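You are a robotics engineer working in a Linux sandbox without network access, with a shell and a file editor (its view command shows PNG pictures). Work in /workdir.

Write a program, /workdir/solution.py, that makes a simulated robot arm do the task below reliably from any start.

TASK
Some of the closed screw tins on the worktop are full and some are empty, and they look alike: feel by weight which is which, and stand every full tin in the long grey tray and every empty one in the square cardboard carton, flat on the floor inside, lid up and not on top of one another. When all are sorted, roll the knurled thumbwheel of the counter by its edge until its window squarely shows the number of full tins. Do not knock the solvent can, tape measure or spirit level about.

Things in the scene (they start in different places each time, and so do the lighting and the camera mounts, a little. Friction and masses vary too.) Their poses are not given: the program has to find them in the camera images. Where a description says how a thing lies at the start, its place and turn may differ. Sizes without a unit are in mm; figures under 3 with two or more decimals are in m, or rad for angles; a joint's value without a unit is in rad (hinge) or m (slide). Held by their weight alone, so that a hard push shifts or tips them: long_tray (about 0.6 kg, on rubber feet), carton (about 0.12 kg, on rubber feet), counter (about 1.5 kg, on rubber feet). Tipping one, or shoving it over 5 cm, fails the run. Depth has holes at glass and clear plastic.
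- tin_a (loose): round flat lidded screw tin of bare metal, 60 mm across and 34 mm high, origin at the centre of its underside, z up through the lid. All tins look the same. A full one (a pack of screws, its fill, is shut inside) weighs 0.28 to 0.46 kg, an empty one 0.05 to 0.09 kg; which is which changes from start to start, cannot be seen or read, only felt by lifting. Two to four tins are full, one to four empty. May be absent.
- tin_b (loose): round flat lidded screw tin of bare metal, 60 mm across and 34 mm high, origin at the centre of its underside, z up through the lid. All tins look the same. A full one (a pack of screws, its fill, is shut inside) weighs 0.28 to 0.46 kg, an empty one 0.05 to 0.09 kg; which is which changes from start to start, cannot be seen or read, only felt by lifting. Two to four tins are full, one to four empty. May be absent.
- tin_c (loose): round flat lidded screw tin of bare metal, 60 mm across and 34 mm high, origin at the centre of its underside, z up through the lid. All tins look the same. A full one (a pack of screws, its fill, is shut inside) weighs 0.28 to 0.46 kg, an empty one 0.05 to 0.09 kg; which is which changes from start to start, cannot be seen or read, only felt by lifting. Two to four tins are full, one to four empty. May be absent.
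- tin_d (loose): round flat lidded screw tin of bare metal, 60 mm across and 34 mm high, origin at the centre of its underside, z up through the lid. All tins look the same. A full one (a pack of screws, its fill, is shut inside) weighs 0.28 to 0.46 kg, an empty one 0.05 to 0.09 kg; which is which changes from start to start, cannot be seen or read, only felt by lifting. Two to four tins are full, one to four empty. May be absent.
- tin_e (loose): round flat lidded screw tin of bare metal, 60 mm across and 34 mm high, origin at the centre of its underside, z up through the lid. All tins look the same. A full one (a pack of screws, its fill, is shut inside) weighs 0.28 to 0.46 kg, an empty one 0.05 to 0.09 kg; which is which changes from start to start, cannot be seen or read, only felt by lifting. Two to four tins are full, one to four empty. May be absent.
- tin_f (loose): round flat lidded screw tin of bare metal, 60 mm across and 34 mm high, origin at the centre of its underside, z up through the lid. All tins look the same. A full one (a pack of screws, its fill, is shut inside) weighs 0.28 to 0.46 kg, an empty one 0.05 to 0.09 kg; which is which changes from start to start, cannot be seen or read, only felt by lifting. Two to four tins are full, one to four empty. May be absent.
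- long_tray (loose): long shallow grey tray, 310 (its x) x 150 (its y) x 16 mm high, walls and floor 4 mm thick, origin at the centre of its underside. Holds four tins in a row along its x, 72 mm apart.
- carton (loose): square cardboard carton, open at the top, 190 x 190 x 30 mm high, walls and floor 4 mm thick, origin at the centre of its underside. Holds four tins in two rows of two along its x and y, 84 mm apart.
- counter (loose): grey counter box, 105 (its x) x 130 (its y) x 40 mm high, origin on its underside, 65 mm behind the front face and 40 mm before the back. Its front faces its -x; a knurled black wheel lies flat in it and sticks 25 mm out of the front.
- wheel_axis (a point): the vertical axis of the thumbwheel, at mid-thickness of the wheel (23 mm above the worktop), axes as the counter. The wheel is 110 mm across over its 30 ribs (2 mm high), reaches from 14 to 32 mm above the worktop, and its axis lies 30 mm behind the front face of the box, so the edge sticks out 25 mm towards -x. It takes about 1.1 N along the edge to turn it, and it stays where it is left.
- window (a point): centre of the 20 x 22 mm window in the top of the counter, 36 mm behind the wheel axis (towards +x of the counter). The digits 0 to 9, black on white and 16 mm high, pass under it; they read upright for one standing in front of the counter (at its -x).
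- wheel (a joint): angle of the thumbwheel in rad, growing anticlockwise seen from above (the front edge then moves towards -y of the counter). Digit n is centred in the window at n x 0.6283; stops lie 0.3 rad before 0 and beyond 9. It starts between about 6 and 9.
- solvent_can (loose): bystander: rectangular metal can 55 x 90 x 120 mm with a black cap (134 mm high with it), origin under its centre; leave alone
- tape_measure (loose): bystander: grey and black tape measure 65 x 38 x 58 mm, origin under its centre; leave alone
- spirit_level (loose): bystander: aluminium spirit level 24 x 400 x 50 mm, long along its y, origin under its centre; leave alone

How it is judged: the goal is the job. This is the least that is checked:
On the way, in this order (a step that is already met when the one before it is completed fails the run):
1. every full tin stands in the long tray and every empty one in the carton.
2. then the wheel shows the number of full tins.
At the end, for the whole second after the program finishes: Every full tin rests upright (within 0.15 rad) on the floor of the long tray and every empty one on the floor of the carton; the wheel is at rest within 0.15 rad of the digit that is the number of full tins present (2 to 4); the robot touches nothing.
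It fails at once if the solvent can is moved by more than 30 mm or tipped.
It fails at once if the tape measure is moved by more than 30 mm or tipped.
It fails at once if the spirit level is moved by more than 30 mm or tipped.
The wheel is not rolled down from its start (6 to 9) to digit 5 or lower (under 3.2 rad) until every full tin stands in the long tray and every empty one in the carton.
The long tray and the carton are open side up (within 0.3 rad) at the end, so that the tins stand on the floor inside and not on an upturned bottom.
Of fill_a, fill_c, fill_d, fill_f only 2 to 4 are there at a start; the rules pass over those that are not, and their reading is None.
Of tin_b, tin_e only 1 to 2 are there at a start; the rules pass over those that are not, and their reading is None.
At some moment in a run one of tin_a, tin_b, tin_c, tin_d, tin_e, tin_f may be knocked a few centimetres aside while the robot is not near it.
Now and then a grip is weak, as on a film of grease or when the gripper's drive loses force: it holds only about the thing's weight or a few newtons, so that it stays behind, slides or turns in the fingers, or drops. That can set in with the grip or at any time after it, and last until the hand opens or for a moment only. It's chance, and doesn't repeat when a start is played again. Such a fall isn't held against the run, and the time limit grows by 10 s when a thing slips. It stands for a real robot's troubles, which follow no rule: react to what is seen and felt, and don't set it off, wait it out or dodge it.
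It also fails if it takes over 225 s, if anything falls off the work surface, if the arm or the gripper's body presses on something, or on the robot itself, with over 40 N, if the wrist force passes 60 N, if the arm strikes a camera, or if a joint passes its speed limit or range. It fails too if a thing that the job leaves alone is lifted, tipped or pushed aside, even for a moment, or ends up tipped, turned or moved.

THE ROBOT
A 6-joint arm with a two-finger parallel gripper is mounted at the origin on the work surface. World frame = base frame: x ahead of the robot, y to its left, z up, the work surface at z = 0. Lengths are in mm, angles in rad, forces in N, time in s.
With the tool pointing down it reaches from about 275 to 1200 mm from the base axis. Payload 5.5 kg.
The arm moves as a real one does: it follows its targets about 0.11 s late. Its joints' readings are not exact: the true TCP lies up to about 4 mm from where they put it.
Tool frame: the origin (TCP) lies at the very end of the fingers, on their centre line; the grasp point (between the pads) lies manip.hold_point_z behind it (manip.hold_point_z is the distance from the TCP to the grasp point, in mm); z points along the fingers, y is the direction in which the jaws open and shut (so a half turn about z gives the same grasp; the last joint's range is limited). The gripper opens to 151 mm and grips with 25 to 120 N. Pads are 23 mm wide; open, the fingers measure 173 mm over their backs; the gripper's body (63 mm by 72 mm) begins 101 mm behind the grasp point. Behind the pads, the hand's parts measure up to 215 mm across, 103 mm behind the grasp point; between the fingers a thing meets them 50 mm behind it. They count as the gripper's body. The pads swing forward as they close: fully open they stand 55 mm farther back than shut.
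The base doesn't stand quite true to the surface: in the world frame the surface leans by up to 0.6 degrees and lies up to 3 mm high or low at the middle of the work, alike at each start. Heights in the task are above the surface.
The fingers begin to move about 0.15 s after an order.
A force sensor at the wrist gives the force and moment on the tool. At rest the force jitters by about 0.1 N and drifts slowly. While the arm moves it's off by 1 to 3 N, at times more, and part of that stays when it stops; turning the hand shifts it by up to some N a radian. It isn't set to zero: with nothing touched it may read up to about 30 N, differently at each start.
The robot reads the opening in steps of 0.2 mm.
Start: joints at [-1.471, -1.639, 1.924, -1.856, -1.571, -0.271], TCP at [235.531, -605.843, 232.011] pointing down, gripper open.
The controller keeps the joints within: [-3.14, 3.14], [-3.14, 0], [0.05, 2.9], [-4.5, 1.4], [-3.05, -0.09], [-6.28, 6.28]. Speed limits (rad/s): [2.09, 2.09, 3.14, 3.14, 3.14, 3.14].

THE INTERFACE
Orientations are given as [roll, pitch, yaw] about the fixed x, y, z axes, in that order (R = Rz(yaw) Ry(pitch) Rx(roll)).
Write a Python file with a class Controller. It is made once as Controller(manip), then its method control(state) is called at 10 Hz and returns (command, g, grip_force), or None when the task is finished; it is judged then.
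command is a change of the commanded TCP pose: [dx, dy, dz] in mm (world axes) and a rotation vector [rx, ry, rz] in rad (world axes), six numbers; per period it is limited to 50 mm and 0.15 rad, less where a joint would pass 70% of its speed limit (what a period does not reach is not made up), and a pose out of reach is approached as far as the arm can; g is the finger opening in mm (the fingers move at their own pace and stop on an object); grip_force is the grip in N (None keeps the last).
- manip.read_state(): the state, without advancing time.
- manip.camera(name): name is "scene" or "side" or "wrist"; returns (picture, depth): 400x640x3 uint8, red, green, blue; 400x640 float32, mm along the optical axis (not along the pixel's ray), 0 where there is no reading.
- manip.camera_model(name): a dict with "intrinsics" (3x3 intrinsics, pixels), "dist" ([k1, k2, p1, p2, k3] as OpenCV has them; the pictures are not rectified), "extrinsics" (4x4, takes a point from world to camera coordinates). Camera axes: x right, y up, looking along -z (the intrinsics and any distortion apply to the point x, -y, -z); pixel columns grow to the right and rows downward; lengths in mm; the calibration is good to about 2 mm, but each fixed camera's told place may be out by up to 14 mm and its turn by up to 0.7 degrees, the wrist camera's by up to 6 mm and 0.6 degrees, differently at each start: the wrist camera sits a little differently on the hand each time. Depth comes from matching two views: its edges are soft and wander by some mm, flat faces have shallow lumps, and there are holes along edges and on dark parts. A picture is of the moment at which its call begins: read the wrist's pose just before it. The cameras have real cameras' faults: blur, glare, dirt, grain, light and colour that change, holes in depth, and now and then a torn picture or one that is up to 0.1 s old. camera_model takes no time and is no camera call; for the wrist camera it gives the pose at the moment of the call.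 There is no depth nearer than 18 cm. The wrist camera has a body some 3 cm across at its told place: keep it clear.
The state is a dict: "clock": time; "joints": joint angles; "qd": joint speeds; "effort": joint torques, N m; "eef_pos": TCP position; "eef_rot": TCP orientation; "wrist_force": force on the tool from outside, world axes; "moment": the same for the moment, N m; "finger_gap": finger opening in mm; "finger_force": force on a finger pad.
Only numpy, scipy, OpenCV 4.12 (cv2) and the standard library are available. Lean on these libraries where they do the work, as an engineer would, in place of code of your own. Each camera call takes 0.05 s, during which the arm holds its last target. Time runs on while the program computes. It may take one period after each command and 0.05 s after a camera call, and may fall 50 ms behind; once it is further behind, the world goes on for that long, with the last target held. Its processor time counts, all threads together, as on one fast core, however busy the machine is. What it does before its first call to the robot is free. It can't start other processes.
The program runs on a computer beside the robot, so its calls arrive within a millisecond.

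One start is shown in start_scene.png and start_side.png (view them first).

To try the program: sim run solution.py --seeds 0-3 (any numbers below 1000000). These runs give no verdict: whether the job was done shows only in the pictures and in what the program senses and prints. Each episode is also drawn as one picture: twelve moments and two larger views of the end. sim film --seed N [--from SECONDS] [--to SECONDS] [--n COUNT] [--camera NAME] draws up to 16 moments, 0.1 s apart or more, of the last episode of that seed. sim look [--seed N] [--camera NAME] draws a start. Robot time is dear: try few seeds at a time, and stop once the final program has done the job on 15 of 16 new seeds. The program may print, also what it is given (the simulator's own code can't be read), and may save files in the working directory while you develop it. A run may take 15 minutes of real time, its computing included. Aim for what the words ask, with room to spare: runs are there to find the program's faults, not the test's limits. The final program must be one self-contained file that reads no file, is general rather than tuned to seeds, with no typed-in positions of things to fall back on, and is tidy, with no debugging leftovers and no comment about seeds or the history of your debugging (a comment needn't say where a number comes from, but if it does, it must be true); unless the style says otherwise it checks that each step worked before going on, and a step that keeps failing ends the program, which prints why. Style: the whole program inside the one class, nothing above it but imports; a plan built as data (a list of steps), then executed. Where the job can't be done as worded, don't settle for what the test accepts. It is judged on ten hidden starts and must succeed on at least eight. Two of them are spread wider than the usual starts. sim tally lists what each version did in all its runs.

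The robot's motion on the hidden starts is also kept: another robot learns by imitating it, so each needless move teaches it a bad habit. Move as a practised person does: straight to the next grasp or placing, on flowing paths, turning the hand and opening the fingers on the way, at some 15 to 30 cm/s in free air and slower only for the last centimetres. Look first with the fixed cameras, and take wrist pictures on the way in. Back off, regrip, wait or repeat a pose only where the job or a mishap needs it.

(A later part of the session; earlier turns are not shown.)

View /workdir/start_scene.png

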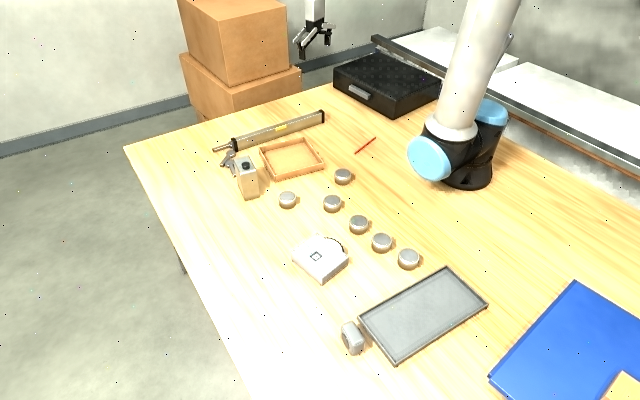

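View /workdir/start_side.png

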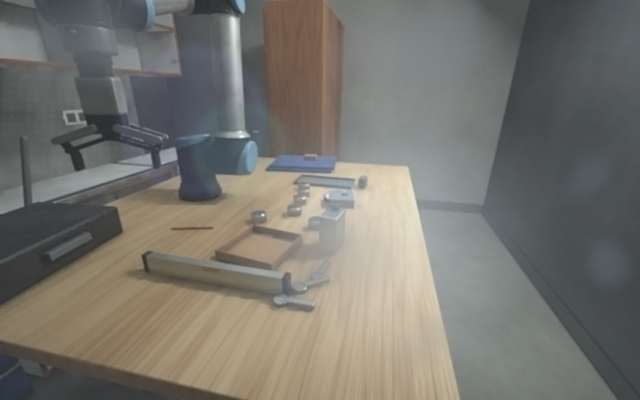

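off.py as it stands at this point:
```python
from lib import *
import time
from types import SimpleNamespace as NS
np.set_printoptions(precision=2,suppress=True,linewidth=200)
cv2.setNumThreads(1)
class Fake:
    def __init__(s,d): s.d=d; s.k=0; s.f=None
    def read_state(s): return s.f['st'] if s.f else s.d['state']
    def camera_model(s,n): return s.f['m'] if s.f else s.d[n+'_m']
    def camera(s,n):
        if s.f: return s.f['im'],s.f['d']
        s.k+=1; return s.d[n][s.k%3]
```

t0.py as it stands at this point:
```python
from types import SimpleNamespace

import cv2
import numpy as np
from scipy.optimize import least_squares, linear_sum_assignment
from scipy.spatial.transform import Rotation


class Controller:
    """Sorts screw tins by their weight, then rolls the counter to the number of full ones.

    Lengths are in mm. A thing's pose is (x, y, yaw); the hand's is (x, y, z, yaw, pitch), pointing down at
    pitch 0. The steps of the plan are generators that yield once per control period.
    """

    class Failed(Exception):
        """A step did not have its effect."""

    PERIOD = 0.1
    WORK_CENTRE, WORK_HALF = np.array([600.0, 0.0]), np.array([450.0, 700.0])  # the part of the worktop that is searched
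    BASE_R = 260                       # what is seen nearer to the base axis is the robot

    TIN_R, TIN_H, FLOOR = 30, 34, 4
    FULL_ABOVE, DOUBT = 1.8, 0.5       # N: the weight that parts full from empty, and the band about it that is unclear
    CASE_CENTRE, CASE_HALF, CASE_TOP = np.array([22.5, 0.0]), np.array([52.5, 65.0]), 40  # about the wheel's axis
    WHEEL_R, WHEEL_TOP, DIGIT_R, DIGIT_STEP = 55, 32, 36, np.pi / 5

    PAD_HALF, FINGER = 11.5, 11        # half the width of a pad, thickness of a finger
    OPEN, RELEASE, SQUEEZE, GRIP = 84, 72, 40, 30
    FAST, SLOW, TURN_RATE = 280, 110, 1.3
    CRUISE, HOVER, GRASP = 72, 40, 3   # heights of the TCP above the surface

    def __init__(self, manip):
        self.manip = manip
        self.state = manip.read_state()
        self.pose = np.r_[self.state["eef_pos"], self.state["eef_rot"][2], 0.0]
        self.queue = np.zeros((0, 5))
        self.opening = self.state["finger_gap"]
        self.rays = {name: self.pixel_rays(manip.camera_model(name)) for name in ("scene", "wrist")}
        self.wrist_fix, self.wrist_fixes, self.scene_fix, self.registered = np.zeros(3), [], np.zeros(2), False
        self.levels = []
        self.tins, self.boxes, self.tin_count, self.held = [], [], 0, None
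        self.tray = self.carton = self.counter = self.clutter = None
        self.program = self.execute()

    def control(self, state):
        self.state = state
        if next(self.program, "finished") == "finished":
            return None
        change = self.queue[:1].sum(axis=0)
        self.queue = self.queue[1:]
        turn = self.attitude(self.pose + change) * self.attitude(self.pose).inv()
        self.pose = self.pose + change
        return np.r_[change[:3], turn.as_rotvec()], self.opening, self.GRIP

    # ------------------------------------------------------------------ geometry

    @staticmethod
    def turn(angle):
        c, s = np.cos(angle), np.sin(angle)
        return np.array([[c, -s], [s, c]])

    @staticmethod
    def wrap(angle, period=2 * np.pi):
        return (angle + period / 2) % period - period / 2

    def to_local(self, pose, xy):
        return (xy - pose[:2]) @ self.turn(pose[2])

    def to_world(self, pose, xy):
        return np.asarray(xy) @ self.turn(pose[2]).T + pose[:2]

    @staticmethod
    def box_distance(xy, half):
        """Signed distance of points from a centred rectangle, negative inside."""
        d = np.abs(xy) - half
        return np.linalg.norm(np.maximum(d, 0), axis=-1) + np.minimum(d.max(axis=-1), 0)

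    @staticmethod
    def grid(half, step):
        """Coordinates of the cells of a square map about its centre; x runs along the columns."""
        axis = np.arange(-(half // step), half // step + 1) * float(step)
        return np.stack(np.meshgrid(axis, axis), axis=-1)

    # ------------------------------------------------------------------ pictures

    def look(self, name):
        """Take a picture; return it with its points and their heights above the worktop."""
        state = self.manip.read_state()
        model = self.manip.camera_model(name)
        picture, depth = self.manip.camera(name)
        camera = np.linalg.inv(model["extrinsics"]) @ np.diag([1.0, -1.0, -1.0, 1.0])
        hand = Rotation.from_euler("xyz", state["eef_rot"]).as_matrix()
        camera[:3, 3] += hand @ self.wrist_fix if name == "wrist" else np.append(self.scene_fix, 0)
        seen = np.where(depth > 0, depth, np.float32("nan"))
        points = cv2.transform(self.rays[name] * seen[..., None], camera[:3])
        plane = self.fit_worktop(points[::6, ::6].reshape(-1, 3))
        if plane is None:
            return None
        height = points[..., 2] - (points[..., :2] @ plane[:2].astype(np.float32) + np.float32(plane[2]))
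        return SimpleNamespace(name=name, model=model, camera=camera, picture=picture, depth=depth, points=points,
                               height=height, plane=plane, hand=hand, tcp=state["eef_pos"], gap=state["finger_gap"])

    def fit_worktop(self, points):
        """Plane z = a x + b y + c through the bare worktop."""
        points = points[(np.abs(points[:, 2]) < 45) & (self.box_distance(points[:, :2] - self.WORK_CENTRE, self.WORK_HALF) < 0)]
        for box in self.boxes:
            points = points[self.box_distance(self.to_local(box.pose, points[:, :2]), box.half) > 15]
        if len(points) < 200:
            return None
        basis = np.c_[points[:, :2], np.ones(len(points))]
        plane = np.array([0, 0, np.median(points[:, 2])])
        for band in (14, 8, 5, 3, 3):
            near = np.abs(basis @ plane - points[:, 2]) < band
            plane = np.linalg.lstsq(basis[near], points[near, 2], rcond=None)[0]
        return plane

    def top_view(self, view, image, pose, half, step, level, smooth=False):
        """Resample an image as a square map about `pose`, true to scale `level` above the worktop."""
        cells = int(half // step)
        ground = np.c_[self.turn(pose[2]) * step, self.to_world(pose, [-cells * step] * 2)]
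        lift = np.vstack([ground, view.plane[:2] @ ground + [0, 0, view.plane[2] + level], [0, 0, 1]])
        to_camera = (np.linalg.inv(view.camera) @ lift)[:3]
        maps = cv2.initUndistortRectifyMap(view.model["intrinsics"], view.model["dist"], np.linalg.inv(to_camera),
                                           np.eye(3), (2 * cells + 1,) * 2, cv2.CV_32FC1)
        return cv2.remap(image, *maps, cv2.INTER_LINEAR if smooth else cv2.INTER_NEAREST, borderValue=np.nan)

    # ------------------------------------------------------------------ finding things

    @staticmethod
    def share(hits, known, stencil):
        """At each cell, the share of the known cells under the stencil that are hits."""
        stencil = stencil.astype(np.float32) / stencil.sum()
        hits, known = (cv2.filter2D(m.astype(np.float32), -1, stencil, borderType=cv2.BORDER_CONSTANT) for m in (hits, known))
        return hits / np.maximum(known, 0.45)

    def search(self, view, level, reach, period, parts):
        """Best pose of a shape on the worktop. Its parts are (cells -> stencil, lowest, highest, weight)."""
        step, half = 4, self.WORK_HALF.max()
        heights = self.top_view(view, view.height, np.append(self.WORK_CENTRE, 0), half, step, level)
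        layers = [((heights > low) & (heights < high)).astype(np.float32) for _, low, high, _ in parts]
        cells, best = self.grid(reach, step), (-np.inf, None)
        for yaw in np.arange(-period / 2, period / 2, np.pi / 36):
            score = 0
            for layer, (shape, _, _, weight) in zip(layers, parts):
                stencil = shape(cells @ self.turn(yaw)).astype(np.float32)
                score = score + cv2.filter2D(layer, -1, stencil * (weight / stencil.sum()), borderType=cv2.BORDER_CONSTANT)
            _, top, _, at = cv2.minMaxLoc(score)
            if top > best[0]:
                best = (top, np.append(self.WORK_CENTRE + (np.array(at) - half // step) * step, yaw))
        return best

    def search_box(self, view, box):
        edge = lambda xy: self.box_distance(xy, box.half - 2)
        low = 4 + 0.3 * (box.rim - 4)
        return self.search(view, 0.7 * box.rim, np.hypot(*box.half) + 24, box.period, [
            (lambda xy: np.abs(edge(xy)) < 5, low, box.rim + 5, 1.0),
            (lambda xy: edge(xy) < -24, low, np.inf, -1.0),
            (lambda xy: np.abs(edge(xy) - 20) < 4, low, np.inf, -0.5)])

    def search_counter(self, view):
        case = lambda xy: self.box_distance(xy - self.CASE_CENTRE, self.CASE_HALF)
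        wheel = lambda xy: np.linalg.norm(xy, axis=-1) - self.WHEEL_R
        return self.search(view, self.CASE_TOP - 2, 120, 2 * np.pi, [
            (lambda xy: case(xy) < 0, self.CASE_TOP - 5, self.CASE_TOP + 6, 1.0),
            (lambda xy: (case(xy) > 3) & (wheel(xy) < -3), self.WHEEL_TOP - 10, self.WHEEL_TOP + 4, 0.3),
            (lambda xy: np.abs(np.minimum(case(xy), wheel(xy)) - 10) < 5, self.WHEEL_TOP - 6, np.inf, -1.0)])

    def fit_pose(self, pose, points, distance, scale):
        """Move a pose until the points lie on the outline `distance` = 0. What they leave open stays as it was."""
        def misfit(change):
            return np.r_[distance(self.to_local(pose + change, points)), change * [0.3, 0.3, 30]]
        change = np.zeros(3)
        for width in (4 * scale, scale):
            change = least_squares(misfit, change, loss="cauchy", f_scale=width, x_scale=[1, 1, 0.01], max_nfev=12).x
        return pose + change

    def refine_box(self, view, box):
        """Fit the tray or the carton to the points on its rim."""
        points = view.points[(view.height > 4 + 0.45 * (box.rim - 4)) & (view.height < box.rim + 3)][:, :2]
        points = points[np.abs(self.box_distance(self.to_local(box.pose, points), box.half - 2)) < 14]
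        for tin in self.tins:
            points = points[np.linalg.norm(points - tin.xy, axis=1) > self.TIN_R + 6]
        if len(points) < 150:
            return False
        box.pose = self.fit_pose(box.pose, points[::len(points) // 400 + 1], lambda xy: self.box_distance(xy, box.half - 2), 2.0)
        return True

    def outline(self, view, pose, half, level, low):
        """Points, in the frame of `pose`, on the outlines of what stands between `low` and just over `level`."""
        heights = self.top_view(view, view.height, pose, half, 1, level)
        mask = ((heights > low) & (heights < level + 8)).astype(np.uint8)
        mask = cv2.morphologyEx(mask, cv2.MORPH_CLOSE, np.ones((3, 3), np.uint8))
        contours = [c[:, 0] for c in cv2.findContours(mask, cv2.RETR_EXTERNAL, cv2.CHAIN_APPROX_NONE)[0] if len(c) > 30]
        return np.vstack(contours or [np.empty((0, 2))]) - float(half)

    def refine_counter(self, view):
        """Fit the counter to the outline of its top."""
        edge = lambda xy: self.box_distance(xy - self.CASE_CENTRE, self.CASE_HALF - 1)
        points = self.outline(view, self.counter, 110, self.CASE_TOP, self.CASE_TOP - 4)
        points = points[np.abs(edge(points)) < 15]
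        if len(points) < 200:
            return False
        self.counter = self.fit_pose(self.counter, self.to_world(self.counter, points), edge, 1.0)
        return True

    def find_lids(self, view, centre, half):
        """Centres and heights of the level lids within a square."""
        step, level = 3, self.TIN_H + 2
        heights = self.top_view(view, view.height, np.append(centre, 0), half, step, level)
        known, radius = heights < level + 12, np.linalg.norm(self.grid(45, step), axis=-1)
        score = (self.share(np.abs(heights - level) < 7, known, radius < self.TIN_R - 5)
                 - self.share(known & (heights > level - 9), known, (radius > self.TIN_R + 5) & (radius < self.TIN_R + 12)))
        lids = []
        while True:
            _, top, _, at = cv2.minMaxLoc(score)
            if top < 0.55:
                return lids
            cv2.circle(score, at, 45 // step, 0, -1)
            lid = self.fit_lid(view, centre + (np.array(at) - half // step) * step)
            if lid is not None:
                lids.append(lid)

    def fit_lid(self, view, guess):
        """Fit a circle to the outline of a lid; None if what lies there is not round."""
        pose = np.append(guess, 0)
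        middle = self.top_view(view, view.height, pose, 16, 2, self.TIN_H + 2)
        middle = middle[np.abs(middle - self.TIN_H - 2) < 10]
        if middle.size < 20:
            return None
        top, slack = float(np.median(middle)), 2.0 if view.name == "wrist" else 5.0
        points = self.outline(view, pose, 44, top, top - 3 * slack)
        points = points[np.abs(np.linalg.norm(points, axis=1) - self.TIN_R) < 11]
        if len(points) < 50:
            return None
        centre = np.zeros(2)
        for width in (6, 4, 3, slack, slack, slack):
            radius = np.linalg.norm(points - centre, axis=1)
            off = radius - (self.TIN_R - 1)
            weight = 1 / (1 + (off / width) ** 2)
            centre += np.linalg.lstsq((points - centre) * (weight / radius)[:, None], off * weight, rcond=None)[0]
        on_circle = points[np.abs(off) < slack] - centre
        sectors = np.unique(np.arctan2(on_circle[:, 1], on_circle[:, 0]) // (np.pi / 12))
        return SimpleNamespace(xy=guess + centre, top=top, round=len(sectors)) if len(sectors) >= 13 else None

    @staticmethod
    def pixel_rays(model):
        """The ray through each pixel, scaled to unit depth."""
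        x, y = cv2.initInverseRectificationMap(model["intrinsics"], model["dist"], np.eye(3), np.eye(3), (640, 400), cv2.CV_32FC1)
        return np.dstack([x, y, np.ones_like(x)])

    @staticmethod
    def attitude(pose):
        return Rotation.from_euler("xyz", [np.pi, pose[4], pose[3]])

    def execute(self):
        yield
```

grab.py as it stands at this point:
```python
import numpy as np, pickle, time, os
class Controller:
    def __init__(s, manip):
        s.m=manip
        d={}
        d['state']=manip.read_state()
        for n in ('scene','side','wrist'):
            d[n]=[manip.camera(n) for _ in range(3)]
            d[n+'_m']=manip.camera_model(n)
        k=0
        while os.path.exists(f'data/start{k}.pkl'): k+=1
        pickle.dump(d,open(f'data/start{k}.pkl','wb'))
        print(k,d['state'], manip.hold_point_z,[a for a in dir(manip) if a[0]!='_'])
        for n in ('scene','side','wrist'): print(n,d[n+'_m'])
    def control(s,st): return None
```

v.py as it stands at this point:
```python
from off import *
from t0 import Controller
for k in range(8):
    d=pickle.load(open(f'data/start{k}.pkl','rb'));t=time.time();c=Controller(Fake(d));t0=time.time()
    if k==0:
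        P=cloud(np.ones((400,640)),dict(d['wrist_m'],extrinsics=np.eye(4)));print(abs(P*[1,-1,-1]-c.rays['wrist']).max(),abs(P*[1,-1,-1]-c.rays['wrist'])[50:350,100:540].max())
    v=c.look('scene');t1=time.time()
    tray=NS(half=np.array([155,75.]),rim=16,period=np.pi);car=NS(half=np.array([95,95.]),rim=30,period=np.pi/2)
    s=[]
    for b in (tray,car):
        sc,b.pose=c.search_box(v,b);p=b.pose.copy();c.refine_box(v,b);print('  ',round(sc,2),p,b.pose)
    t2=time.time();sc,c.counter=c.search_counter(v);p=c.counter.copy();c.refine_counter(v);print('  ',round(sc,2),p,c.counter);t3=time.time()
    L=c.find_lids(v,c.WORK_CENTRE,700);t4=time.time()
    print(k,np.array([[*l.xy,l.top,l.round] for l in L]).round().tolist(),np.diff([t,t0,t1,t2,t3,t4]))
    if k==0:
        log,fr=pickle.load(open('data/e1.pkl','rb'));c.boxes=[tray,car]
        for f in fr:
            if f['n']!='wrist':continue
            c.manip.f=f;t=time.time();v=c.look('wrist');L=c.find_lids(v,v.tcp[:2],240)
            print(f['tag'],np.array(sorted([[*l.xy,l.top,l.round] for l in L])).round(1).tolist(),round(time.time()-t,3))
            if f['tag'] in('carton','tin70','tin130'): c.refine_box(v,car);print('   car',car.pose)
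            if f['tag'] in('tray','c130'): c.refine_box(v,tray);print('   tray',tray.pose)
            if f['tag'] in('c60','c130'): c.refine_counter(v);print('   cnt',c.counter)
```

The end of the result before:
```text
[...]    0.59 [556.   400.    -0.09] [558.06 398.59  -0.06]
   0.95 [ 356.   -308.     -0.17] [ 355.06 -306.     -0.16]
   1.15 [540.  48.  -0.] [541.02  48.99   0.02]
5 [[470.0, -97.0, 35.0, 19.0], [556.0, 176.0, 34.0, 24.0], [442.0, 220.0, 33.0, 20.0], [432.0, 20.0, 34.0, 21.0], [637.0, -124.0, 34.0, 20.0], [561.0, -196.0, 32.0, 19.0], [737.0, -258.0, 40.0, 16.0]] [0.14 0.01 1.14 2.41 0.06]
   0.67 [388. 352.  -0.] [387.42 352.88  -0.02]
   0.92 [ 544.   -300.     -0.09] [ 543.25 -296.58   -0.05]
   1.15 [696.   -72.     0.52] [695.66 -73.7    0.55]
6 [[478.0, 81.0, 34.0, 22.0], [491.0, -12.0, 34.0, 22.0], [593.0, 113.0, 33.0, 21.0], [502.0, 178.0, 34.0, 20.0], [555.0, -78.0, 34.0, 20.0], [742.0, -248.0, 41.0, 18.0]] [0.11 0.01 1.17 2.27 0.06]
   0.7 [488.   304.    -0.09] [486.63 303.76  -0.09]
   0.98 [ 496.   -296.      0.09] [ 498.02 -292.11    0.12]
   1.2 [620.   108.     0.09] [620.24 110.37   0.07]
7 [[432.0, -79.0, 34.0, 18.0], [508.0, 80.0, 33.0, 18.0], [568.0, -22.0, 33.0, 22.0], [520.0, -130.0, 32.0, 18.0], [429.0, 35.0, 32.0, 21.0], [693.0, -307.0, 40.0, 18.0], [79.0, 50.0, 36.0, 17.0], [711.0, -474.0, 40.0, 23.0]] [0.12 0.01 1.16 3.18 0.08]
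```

```bash
cd /workdir; cat > solution.py <<'E'
from types import SimpleNamespace

import cv2
import numpy as np
from scipy.optimize import least_squares, linear_sum_assignment
from scipy.spatial.transform import Rotation


class Controller:
    """Sorts screw tins by their weight, then rolls the counter to the number of full ones.

    Lengths are in mm. A thing's pose is (x, y, yaw); the hand's is (x, y, z, yaw, pitch), pointing down at
    pitch 0. The steps of the plan are generators that yield once per control period.
    """

    class Failed(Exception):
        """A step did not have its effect."""

    PERIOD = 0.1
    WORK_CENTRE, WORK_HALF = np.array([600.0, 0.0]), np.array([480.0, 704.0])  # the part of the worktop that is searched
    BASE_R = 260                       # what is seen nearer to the base axis is the robot

    TIN_R, TIN_H, FLOOR = 30, 34, 4
    FULL_ABOVE, DOUBT = 1.8, 0.5       # N: the weight that parts full from empty, and the unclear band about it
    CASE_CENTRE, CASE_HALF, CASE_TOP = np.array([22.5, 0.0]), np.array([52.5, 65.0]), 40  # about the wheel's axis
    WHEEL_R, WHEEL_TOP, DIGIT_R, DIGIT_STEP = 55, 32, 36, np.pi / 5

    PAD_HALF, FINGER = 11.5, 11        # half the width of a pad, thickness of a finger
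    OPEN, RELEASE, SQUEEZE, GRIP = 84, 72, 40, 30
    FAST, SLOW, TURN_RATE = 280, 110, 1.2
    CRUISE, HOVER, GRASP = 62, 36, 3   # heights of the TCP above the surface

    def __init__(self, manip):
        self.manip = manip
        self.state = manip.read_state()
        self.pose = np.r_[self.state["eef_pos"], self.state["eef_rot"][2], 0.0]
        self.queue = np.zeros((0, 5))
        self.opening = self.state["finger_gap"]
        self.rays = {name: self.pixel_rays(manip.camera_model(name)) for name in ("scene", "wrist")}
        self.wrist_fix, self.wrist_fixes = np.zeros(3), []
        self.scene_fix, self.registered = np.zeros(2), False
        self.levels = []
        self.tins, self.boxes, self.tin_count = [], [], 0
        self.tray = self.carton = self.counter = self.clutter = None
        self.plan = [("survey the worktop", self.survey, 3)]
        self.program = self.execute()

    def control(self, state):
        self.state = state
        if next(self.program, "finished") == "finished":
            return None
        change, self.queue = self.queue[:1].sum(axis=0), self.queue[1:]
        turn = self.attitude(self.pose + change) * self.attitude(self.pose).inv()
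        self.pose = self.pose + change
        return np.r_[change[:3], turn.as_rotvec()], self.opening, self.GRIP

    # ------------------------------------------------------------------ the plan

    def make_plan(self):
        """The steps that follow the survey, as (name, action, tries)."""
        return [(f"sort tin {n + 1}", self.sort_tin, 5) for n in range(self.tin_count)] + [
            ("check the sorting", self.check_sorting, 5),
            ("set the counter", self.set_counter, 4),
            ("withdraw", self.withdraw, 1)]

    def execute(self):
        while self.plan:
            name, action, tries = self.plan.pop(0)
            for _ in range(tries):
                try:
                    yield from action()
                    break
                except self.Failed as why:
                    print(f"{self.state['clock']:.1f} s, {name}: {why}")
            else:
                print(f"Stopping: '{name}' keeps failing.")
                yield from self.withdraw()
                return
        print("Done.")

    # ------------------------------------------------------------------ steps

    def survey(self):
        """Find everything with the scene camera."""
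        yield
        self.look("wrist")
        view = self.look("scene", frames=3)
        self.tray = SimpleNamespace(name="tray", half=np.array([155.0, 75.0]), rim=16, period=np.pi,
                                    slots=np.array([[x, 0.0] for x in (-106.5, -35.5, 35.5, 106.5)]))
        self.carton = SimpleNamespace(name="carton", half=np.array([95.0, 95.0]), rim=30, period=np.pi / 2,
                                      slots=np.array([[x, y] for x in (-38.0, 38.0) for y in (-38.0, 38.0)]))
        for box in (self.tray, self.carton):
            score, box.pose = self.search_box(view, box)
            if score < 0.2 or not self.refine_box(view, box):
                raise self.Failed(f"the {box.name} is not to be seen")
        score, self.counter = self.search_counter(view)
        if score < 0.6 or not self.refine_counter(view):
            raise self.Failed("the counter is not to be seen")
        self.boxes = [self.tray, self.carton]
        self.track(view)
        if len(self.tins) < 3:
            raise self.Failed(f"only {len(self.tins)} tins are to be seen")
        self.clutter = self.find_clutter(view)
        self.plan += self.make_plan()

    def sort_tin(self):
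        """Take the nearest tin that is not yet in its place, weigh it and put it away."""
        waiting = [tin for tin in self.tins if not self.is_sorted(tin)]
        if not waiting:
            return
        tin = min(waiting, key=lambda t: np.linalg.norm(t.xy - self.pose[:2]))
        try:
            tare = yield from self.pick(tin)
            yield from self.weigh(tin, tare)
            yield from self.place(tin, tare)
        except self.Failed:
            yield from self.recover(tin)
            raise

    def pick(self, tin):
        """Grip a tin; returns what the force sensor read before the fingers touched it."""
        def aim():
            if not any(tin is t for t in self.tins):
                raise self.Failed("the tin is no longer where it was")
            return self.best_pose([tin.xy], self.GRASP, self.OPEN, ignore=tin)[0]

        yield from self.approach(aim, self.OPEN, lambda: tin.sighted)
        self.glide(z=self.level(tin.xy) + tin.top - self.TIN_H + self.GRASP if tin.top > self.TIN_H + 2 else self.level(tin.xy) + self.GRASP, speed=self.SLOW)
        if not (yield from self.guarded(12)):
            raise self.Failed("the fingers met something on the way down")
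        yield
        self.opening = self.SQUEEZE
        tare = yield from self.feel(2)
        yield from self.fingers_settle()
        self.tins = [t for t in self.tins if t is not tin]
        tin.held = True
        self.check_grip()
        return tare

    def weigh(self, tin, tare):
        """Lift the tin clear and feel its weight."""
        self.glide(z=self.level(self.pose[:2]) + self.CRUISE, speed=200)
        while len(self.queue):
            yield
            self.check_grip()
        yield
        self.observe()
        weight = tare[2] - (yield from self.feel(3))[2]
        if abs(weight - self.FULL_ABOVE) < self.DOUBT:
            weight = tare[2] - (yield from self.feel(8))[2]
        self.check_grip()
        tin.full = bool(weight > self.FULL_ABOVE)
        print(f"{self.state['clock']:.1f} s: a tin of {weight:.2f} N, {'full' if tin.full else 'empty'}")

    def place(self, tin, tare):
        """Stand the held tin on a free spot in its container."""
        box = self.tray if tin.full else self.carton
        slot = self.free_slot(box)

        def aim():
            self.check_grip()
            pose = self.best_pose([self.to_world(box.pose, slot)], self.GRASP + self.FLOOR, self.RELEASE)[0]
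            return np.append(self.to_world(pose, [-self.load[0], 0]), pose[2])

        tin.box = box
        yield from self.approach(aim, self.SQUEEZE, lambda: True, box)
        spot = self.to_world(box.pose, slot)
        self.glide(z=self.level(spot) + self.FLOOR + self.load[1] + 0.5, speed=self.SLOW)
        yield from self.guarded(10)
        self.check_grip()
        yield
        self.opening = self.RELEASE
        tin.xy, tin.top, tin.held = spot, self.TIN_H + self.FLOOR, False
        self.tins.append(tin)
        self.track(self.look("scene"))
        while self.state["finger_gap"] < self.RELEASE - 4:
            yield

    def recover(self, tin):
        yield from self.withdraw()

    def check_sorting(self):
        yield

    def set_counter(self):
        yield

    def withdraw(self):
        self.halt()
        self.glide(z=max(self.pose[2], 80), speed=200)
        yield from self.finish()
        yield

    # ------------------------------------------------------------------ what is where

    def is_sorted(self, tin):
        if tin.full is None or tin.top > self.TIN_H + self.FLOOR + 4:
            return False
        box = self.tray if tin.full else self.carton
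        return self.box_distance(self.to_local(box.pose, tin.xy), box.half) < -self.TIN_R + 4

    def level(self, xy):
        """Height of the worktop in the arm's own coordinates, from the wrist pictures taken so far."""
        samples = np.array(self.levels)
        away = samples[:, :2] - xy
        weight = 1 / (1 + np.linalg.norm(away, axis=1) / 60)
        basis = np.vstack([np.c_[away, np.ones(len(away))] * weight[:, None], [[30, 0, 0], [0, 30, 0]]])
        return np.linalg.lstsq(basis, np.r_[samples[:, 2] * weight, 0, 0], rcond=None)[0][2]

    def observe(self, box=None):
        """Take a wrist picture and bring what is known up to date."""
        view = self.look("wrist")
        self.track(view)
        if box is not None and view.blur < 3:
            self.refine_box(view, box)
        if self.opening == self.SQUEEZE:
            self.measure_load(view)
        return view

    def track(self, view):
        """Match the lids in a picture to the known tins."""
        wrist = view.name == "wrist"
        lids = self.find_lids(view, *((view.tcp[:2], 210) if wrist else (self.WORK_CENTRE, 600)))
        pairs = []
        if lids and self.tins:
            apart = np.array([[np.linalg.norm(lid.xy - tin.xy) for tin in self.tins] for lid in lids])
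            pairs = [(lids[i], self.tins[j]) for i, j in zip(*linear_sum_assignment(np.minimum(apart, 80) ** 1.1)) if apart[i, j] < 80]
        if wrist and pairs and not self.registered:
            self.register(np.median([lid.xy - tin.xy for lid, tin in pairs], axis=0))
            self.registered = view.blur < 3
        for tin in self.tins:
            tin.sighted = False
        for lid, tin in pairs:
            tin.sighted = wrist and view.blur < 3
            if tin.sighted or np.linalg.norm(lid.xy - tin.xy) > (4 + view.blur if wrist else 14):
                tin.xy, tin.top = lid.xy, lid.top
        self.tins = [tin for tin in self.tins if any(tin is t for _, t in pairs) or not self.is_bare(view, tin.xy)]
        self.tins += [SimpleNamespace(xy=lid.xy, top=lid.top, full=None, sighted=False) for lid in lids
                      if not any(lid is paired for paired, _ in pairs)]
        self.tin_count = max(self.tin_count, len(self.tins))

    def register(self, shift):
        """Shift all that the scene camera found to where the wrist camera sees it."""
        if np.linalg.norm(shift) > 35:
            return
        self.scene_fix = self.scene_fix + shift
        for tin in self.tins:
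            tin.xy = tin.xy + shift
        for places in (self.tray.pose, self.carton.pose, self.counter, self.clutter):
            places[..., :2] += shift

    def is_bare(self, view, xy):
        heights = self.top_view(view, view.height, np.append(xy, 0), 14, 2, self.TIN_H)
        return view.blur < 8 and np.mean(heights < self.TIN_H / 2) > 0.8

    def obstacles(self, ignore=None):
        """Points (x, y, height) on everything that stands on the worktop."""
        angles = np.linspace(0, 2 * np.pi, 96, endpoint=False)
        circle = np.c_[np.cos(angles), np.sin(angles)]
        square = circle / np.abs(circle).max(axis=1, keepdims=True)
        outlines = [(tin.xy + self.TIN_R * circle[::3], tin.top) for tin in self.tins if tin is not ignore]
        outlines += [(self.to_world(box.pose, square * (box.half - inset)), box.rim) for box in self.boxes for inset in (0, 4)]
        outlines += [(self.to_world(self.counter, square * self.CASE_HALF + self.CASE_CENTRE), self.CASE_TOP),
                     (self.counter[:2] + self.WHEEL_R * circle, self.WHEEL_TOP)]
        return np.vstack([self.clutter] + [np.c_[xy, np.full(len(xy), top)] for xy, top in outlines])

    def best_pose(self, spots, height, gap, ignore=None):
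        """The spot and yaw that give the hand room with little turning; returns the pose and the room."""
        points, best = self.obstacles(ignore), (np.inf, None, None)
        for xy in spots:
            near = points[(np.linalg.norm(points[:, :2] - xy, axis=1) < 130) & (points[:, 2] > height + 4)]
            outward = np.arctan2(xy[1], xy[0])
            yaws = np.append(outward + np.arange(-1.7, 1.71, 0.05), self.goal()[3])
            away, rise = near[:, :2] - xy, near[:, 2] - height
            cos, sin = np.cos(yaws)[:, None], np.sin(yaws)[:, None]
            local = np.stack([away[:, 0] * cos + away[:, 1] * sin, away[:, 1] * cos - away[:, 0] * sin], axis=-1)
            half = np.select([rise[:, None] < 48, rise[:, None] < 105],
                             [[self.PAD_HALF, gap / 2 + self.FINGER], [24, gap / 2 + 36]], [38, gap / 2 + 30])
            room = self.box_distance(local, half).min(axis=1, initial=14)
            cost = -room + 3 * np.abs(yaws - self.goal()[3]) + 1.5 * np.abs(yaws - outward)
            k = np.argmin(cost)
            if cost[k] < best[0]:
                best = (cost[k], np.append(xy, yaws[k]), room[k])
        return best[1:]

    def free_slot(self, box):
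        """A spot in a container, in its frame, with room for a tin and the fingers."""
        others = np.array([self.to_local(box.pose, tin.xy) for tin in self.tins] + [[1e3, 1e3]])
        anywhere = self.grid(120, 6).reshape(-1, 2)
        anywhere = anywhere[self.box_distance(anywhere, box.half) < -self.TIN_R - 11]
        for spots, spacing, most in ((box.slots, 66, 4), (anywhere, 64, 40)):
            spots = spots[np.linalg.norm(spots[:, None] - others, axis=-1).min(axis=1) > spacing]
            spots = spots[::len(spots) // (most + 1) + 1]
            rooms = np.array([self.best_pose([self.to_world(box.pose, spot)], self.GRASP + self.FLOOR, self.RELEASE)[1] for spot in spots])
            if len(spots) and rooms.max() > 1:
                way = np.linalg.norm(self.to_world(box.pose, spots) - self.pose[:2], axis=1)
                return spots[np.argmax(np.minimum(rooms, 8) - way / 100)]
        raise self.Failed(f"there is no room in the {box.name}")

    # ------------------------------------------------------------------ moving

    @staticmethod
    def attitude(pose):
        return Rotation.from_euler("xyz", [np.pi, pose[4], pose[3]])

    def goal(self):
        """Where the hand will be when the queued motion has run."""
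        return self.pose + self.queue.sum(axis=0)

    def profile(self, change, speed):
        """A change of pose as smooth increments, one per period."""
        seconds = max(np.linalg.norm(change[:3]) / speed, np.linalg.norm(change[3:]) / self.TURN_RATE)
        ramp = np.hanning(7 if seconds > 0.35 else 6)[1:-1]
        shares = np.convolve(np.ones(max(1, int(np.ceil(seconds / self.PERIOD)))), ramp)
        return np.outer(shares / shares.sum(), change)

    def enqueue(self, increments, delay=0):
        """Lay a motion over those already queued, so that one flows into the next. Returns when it ends."""
        delay = max(delay, 0)
        end = delay + len(increments)
        self.queue = np.pad(self.queue, ((0, max(0, end - len(self.queue))), (0, 0)))
        self.queue[delay:end] += increments
        return end

    def glide(self, xy=None, z=None, yaw=None, pitch=None, speed=FAST, delay=0):
        """Queue a straight move of the coordinates that are given."""
        goal = self.goal()
        target = goal.copy()
        for where, value in ((slice(0, 2), xy), (2, z), (3, yaw), (4, pitch)):
            if value is not None:
                target[where] = value
        return self.enqueue(self.profile(target - goal, speed), delay)

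    def halt(self):
        self.queue = self.queue[:0]

    def finish(self):
        while len(self.queue):
            yield

    def guarded(self, limit):
        """Run the queued motion; stop and return False if the force changes by more than `limit`."""
        before = self.state["wrist_force"]
        while len(self.queue):
            yield
            if np.linalg.norm(self.state["wrist_force"] - before) > limit:
                self.halt()
                self.enqueue(np.r_[self.state["eef_pos"] - self.pose[:3], 0, 0][None])
                yield
                return False
        return True

    def travel(self, target, height):
        """Queue an arc to `height` above a pose: up, over all that is in the way, and down.

        Returns the number of periods until the hand is clear and until it is over the pose.
        """
        start, floor = self.goal(), self.level(target[:2])
        points, way = self.obstacles(), target[:2] - start[:2]
        along = np.clip((points[:, :2] - start[:2]) @ way / max(way @ way, 1), 0, 1)
        aside = np.linalg.norm(points[:, :2] - start[:2] - along[:, None] * way, axis=1)
        needed = np.where(aside < 62, points[:, 2] + 16, points[:, 2] - 34)[aside < 100].max(initial=0)
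        cruise, clear = floor + max(self.CRUISE, needed), 0
        across = self.profile(np.r_[way, 0, target[2] - start[3], -start[4]], self.FAST)
        if cruise > start[2] + 4:
            self.glide(z=cruise, speed=200)
            heights = self.pose[2] + np.cumsum(self.queue[:, 2])
            clear = int(np.argmax(heights > cruise - 30))
        elif cruise < start[2] - 8:
            down = self.profile(np.r_[0, 0, cruise - start[2], 0, 0], 140)
            clear = max(0, len(down) + 3 - len(across))
            self.enqueue(down, len(across) - len(down) - 3)
        over = self.enqueue(across, clear)
        self.glide(z=floor + height, speed=200, delay=over - 2)
        return clear, over

    def approach(self, aim, opening, sighted, box=None):
        """Fly to the pose that `aim` gives, correcting it from wrist pictures on the way in."""
        def correct():
            self.observe(box)
            target = aim()
            error = np.linalg.norm(target[:2] - self.goal()[:2]) + 40 * abs(target[2] - self.goal()[3])
            return error, self.glide(xy=target[:2], yaw=target[2])

        clear, over = self.travel(aim(), self.HOVER if box is None else self.HOVER + 10)
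        pictures = [over - 3] if self.registered else [over - 8, over - 3]
        tick = 0
        while tick <= over:
            if tick == clear + 2:
                self.opening = opening
            if tick in pictures and tick > clear + 2:
                error, end = correct()
                if error > 5:
                    over = max(over, tick + end - 1)
            yield
            tick += 1
            if box is not None:
                self.check_grip()
        for _ in range(3):
            error, end = correct()
            if error < 7 and sighted():
                return
            for _ in range(end if error >= 7 else 1):
                yield

    # ------------------------------------------------------------------ feeling

    def feel(self, periods):
        """Mean force on the hand over the next periods."""
        total = 0
        for _ in range(periods):
            yield
            total = total + self.state["wrist_force"]
        return total / periods

    def fingers_settle(self):
        for _ in range(15):
            before = self.state["finger_gap"]
            yield
            if abs(self.state["finger_gap"] - before) < 0.5 or (self.state["finger_force"] > 0.6 * self.GRIP and self.state["finger_gap"] < 63):
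                return

    def check_grip(self):
        if self.state["finger_gap"] < 2 * self.TIN_R - 6:
            raise self.Failed("the tin is not in the fingers")

    def in_hand_frame(self, view):
        """The points near the fingers, in the tool frame."""
        return (view.points[view.depth < 300] - view.tcp) @ view.hand

    def calibrate(self, view):
        """Correct the wrist camera's place on the hand by where it sees the two pads."""
        points, fixes = self.in_hand_frame(view), []
        tip = -55 * (view.gap / 151) ** 2.3
        points = points[(np.abs(points[:, 0]) < 25) & (points[:, 2] > tip - 30) & (points[:, 2] < tip + 10)]
        for side in (-1, 1):
            pad = points[np.abs(side * points[:, 1] - view.gap / 2 - 4) < 15]
            if len(pad) < 80:
                return
            front = np.percentile(pad[:, 0], 85)
            face = pad[pad[:, 0] < front - 5]
            y = np.median(face[:, 1]) if len(face) > 40 else np.inf
            face = face[np.abs(face[:, 1] - y) < 1.5]
            edge = pad[(np.abs(side * (pad[:, 1] - y) - self.FINGER / 2) < 3.5) & (pad[:, 0] > front - 4)]
            if len(face) < 40 or len(edge) < 10:
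                return
            fixes.append([self.PAD_HALF - np.median(edge[:, 0]), side * view.gap / 2 - y, tip - 1 - np.percentile(face[:, 2], 97)])
        if abs(fixes[0][1] - fixes[1][1]) < 2.5:
            self.wrist_fixes.append(self.wrist_fix + np.mean(fixes, axis=0))
            self.wrist_fix = np.median(self.wrist_fixes, axis=0)

    def measure_load(self, view):
        """How far the held tin sits ahead of the TCP (tool x) and how far it hangs below it."""
        points = self.in_hand_frame(view)
        strip = points[(np.abs(points[:, 1]) < 9) & (np.abs(points[:, 0]) < 45) & (np.abs(points[:, 2] + 25) < 25)]
        self.load = np.array([0.0, self.GRASP])
        if len(strip) > 150:
            front = np.percentile(strip[:, 0], 92)
            lid = strip[(strip[:, 0] < front - 6) & (strip[:, 0] > front - 45)]
            if len(lid) > 100:
                slope, at_centre = np.polyfit(lid[:, 0] - (front - self.TIN_R), lid[:, 2], 1)
                self.load = np.array([front - self.TIN_R, at_centre + self.TIN_H + self.TIN_R * abs(slope)])

E
python3 - <<'E'
p=open('/workdir/perc.txt').read()
p=p[:p.index('    @staticmethod\n    def attitude')]
a=p.index('    def look(');b=p.index('    def fit_worktop')
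p=p[:a]+'''    def look(self, name, frames=1):
        """Take a picture; return it with its points and their heights above the worktop."""
        state = self.manip.read_state()
        model = self.manip.camera_model(name)
        picture, depth = self.manip.camera(name)
        if frames > 1:
            depth = np.sort([depth] + [self.manip.camera(name)[1] for _ in range(frames - 1)], axis=0)[frames // 2]
        depth = np.where(depth > 0, depth, np.float32("nan"))
        hand = Rotation.from_euler("xyz", state["eef_rot"]).as_matrix()
        lag = self.pose[:3] - state["eef_pos"] if name == "wrist" else np.zeros(3)  # also the error of a late picture
        view = SimpleNamespace(name=name, model=model, picture=picture, depth=depth, hand=hand,
                               tcp=state["eef_pos"], gap=state["finger_gap"], blur=np.linalg.norm(lag[:2]))
        self.project(view)
        if name == "wrist" and len(self.wrist_fixes) < 5 and self.opening > self.RELEASE and abs(view.gap - self.opening) < 1:
            self.calibrate(view)
            self.project(view)
        view.plane = self.fit_worktop(view.points[::6, ::6].reshape(-1, 3))
        view.height = cv2.transform(view.points, np.array([[-view.plane[0], -view.plane[1], 1, -view.plane[2]]]))
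        if name == "wrist" and abs(lag[2]) < 2.5:
            self.levels.append([*view.tcp[:2], view.plane @ [*view.tcp[:2], 1]])
        return view

    def project(self, view):
        view.camera = np.linalg.inv(view.model["extrinsics"]) @ np.diag([1.0, -1.0, -1.0, 1.0])
        view.camera[:3, 3] += view.hand @ self.wrist_fix if view.name == "wrist" else np.append(self.scene_fix, 0)
        view.points = cv2.transform(self.rays[view.name] * view.depth[..., None], view.camera[:3])

'''+p[b:]
p=p.replace('''        if len(points) < 200:
            return None
        basis''','''        if len(points) < 200:
            raise self.Failed("the picture shows too little of the worktop")
        basis''')
a=p.index('    def search(');b=p.index('    def search_box')
p=p[:a]+'''    def search(self, view, level, reach, yaws, parts):
        """Score and pose of the best place for a shape. Its parts are (stencil, lowest, highest, weight)."""
        half, step = self.WORK_HALF[1], 8
        heights = self.top_view(view, view.height, np.append(self.WORK_CENTRE, 0), half, step / 2, level)
        crop = int(half - self.WORK_HALF[0]) // step
        layers = [cv2.blur(((heights > low) & (heights < high)).astype(np.float32), (3, 3))[::2, ::2][:, crop:-crop]
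                  for _, low, high, _ in parts]
        cells, best = self.grid(reach, step), (-np.inf, None)
        for yaw in yaws:
            score = 0
            for layer, (shape, _, _, weight) in zip(layers, parts):
                stencil = shape(cells @ self.turn(yaw)).astype(np.float32)
                score = score + cv2.filter2D(layer, -1, stencil * (weight / stencil.sum()), borderType=cv2.BORDER_CONSTANT)
            _, top, _, at = cv2.minMaxLoc(score)
            if top > best[0]:
                best = (top, np.append(self.WORK_CENTRE - self.WORK_HALF + np.array(at) * step, yaw))
        return best

'''+p[b:]
p=p.replace("+ 24, box.period, [","+ 24, np.arange(-box.period / 2, box.period / 2, 0.1), [").replace("120, 2 * np.pi, [","120, np.arange(-np.pi, np.pi, np.pi / 12), [")
a=p.index('        middle = self.top_view');b=p.index('        points = self.outline(view, pose, 44')
p=p[:a]+'''        slack = 2.0 if view.name == "wrist" else 5.0
        middle = self.top_view(view, view.height, pose, 16, 2, self.TIN_H + 2)
        middle = middle[middle < self.TIN_H + 20]
        if middle.size < 20:
            return None
        top = float(np.median(middle))
        if not -slack - 1 < top - self.TIN_H < self.FLOOR + slack or np.mean(np.abs(middle - top) < slack) < 0.8:
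            return None
'''+p[b:]
p=p.replace('''            lid = self.fit_lid(view, centre + (np.array(at) - half // step) * step)
            if lid is not None:
                lids.append(lid)
''','''            guess = centre + (np.array(at) - half // step) * step
            on_counter = self.box_distance(self.to_local(self.counter, guess) - self.CASE_CENTRE, self.CASE_HALF) < 10
            if not on_counter and np.linalg.norm(guess) > self.BASE_R and (lid := self.fit_lid(view, guess)):
                lids.append(lid)

    def find_clutter(self, view):
        """Points (x, y, height) on all else that stands on the worktop."""
        steady = cv2.morphologyEx(np.nan_to_num(view.depth), cv2.MORPH_GRADIENT, np.ones((3, 3), np.uint8)) < 30
        chosen = steady & (view.height > 20) & (view.height < 190)
        xy, height = view.points[chosen][:, :2], view.height[chosen]
        known = [np.linalg.norm(xy - tin.xy, axis=1) - self.TIN_R for tin in self.tins]
        known += [self.box_distance(self.to_local(box.pose, xy), box.half) for box in self.boxes]
        known += [self.box_distance(self.to_local(self.counter, xy), np.array([75, 65]))]
        keep = (np.min(known, axis=0) > 30) | (height > 47)
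        keep &= (np.linalg.norm(xy, axis=1) > self.BASE_R) & (self.box_distance(xy - self.WORK_CENTRE, self.WORK_HALF) < 0)
        points = np.c_[xy, height][keep]
        points = points[np.argsort(-points[:, 2])]
        return points[np.unique(points[:, :2] // 8, axis=0, return_index=True)[1]].astype(float)
''').replace(", round=len(sectors))",")")
open('/workdir/solution.py','a').write(p.rstrip()+'\n')
E
cat > mkdev.py <<'E'
import sys
src=open('solution.py').read()
extra=open(sys.argv[1]).read() if len(sys.argv)>1 else ''
open('dev.py','w').write(src.replace('class Controller:','class Core:')+'''
import pickle, os, time, traceback
class Rec:
    def __init__(s,m): s.m=m; s.fr=[]; s.hold_point_z=m.hold_point_z; s.c=None
    def read_state(s): return s.m.read_state()
    def camera_model(s,n): return s.m.camera_model(n)
    def camera(s,n):
        st=s.m.read_state(); m=s.m.camera_model(n); r=s.m.camera(n)
        s.fr.append(dict(n=n,st=st,m=m,im=r[0],d=r[1],fix=s.c.wrist_fix.copy(),pose=s.c.pose.copy(),counter=None if s.c.counter is None else s.c.counter.copy())); return r
class Dev(Core):
    def __init__(s,m):
        s.rec=Rec(m); s.rec.c=s; s.log=[]; s.notes=[]; super().__init__(s.rec)
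    def control(s,st):
        s.log.append(dict(st,cmd=s.pose.copy(),g=s.opening,load=getattr(s,'load',np.zeros(2)).copy()))
        try: r=super().control(st)
        except Exception: print(traceback.format_exc()); r=None
        if r is None or st['clock']>220:
            k=0
            while os.path.exists(f'data/run{k}.pkl'): k+=1
            try:
                v=s.look('scene',3)
                print('run',k,'fix',s.wrist_fix.round(1),s.scene_fix.round(1),'n',s.tin_count)
                for l in s.find_lids(v,s.WORK_CENTRE,600):
                    print('  final',[(b.name,s.to_local(b.pose,l.xy).round().tolist()) for b in s.boxes if s.box_distance(s.to_local(b.pose,l.xy),b.half)<0] or l.xy.round(),round(l.top,1),end='')
                print()
            except Exception: print(traceback.format_exc())
            pickle.dump((s.log,s.rec.fr,s.notes),open(f'data/run{k}.pkl','wb')); return None
        return r
class Controller(Dev): pass
'''+extra)
E
cat > v.py <<'E'
from off import *
from solution import Controller
for k in range(8):
    d=pickle.load(open(f'data/start{k}.pkl','rb'));t=time.time();c=Controller(Fake(d));list(c.survey())
    print(k,round(time.time()-t,2),c.tray.pose,c.carton.pose,c.counter,len(c.tins),c.wrist_fix,len(c.clutter),c.levels[0][2].round(1))
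E
python3 v.py
```

```text
0 0.62 [352.26 355.15  -0.15] [ 437.38 -313.46    0.08] [558.38 172.     0.1 ] 5 [ 1.75 -2.48  1.74] 1251 2.0
1 0.62 [429.76 405.66   0.14] [ 494.76 -284.74   -0.04] [646.18 -77.47  -0.16] 6 [0.79 3.21 1.57] 1152 2.3
2 0.66 [369.5  382.29  -0.12] [ 565.51 -309.75   -0.18] [649.2  167.53   0.19] 6 [ 2.85 -1.8   0.18] 1225 1.9
3 0.61 [542.71 371.35   0.03] [ 574.17 -269.04   -0.14] [662.98   0.35  -0.14] 6 [-1.35 -1.02  1.75] 1247 2.0
4 0.6 [491.26 364.75  -0.12] [ 559.5  -243.03   -0.13] [652.76  -0.5   -0.32] 5 [-2.31 -0.98 -4.19] 1348 1.4
5 0.69 [556.93 398.67  -0.06] [ 355.09 -304.86   -0.17] [540.6   48.9    0.01] 6 [-5.41 -2.32 -2.45] 1118 1.4
6 0.54 [387.39 352.87  -0.03] [ 543.28 -296.21   -0.05] [695.9  -73.07   0.53] 6 [-0.61 -2.6   3.75] 1213 1.0
7 0.5 [487.05 303.88  -0.09] [ 497.83 -292.59    0.11] [620.7  110.27   0.07] 6 [-1.23  0.71  1.36] 920 2.2
```

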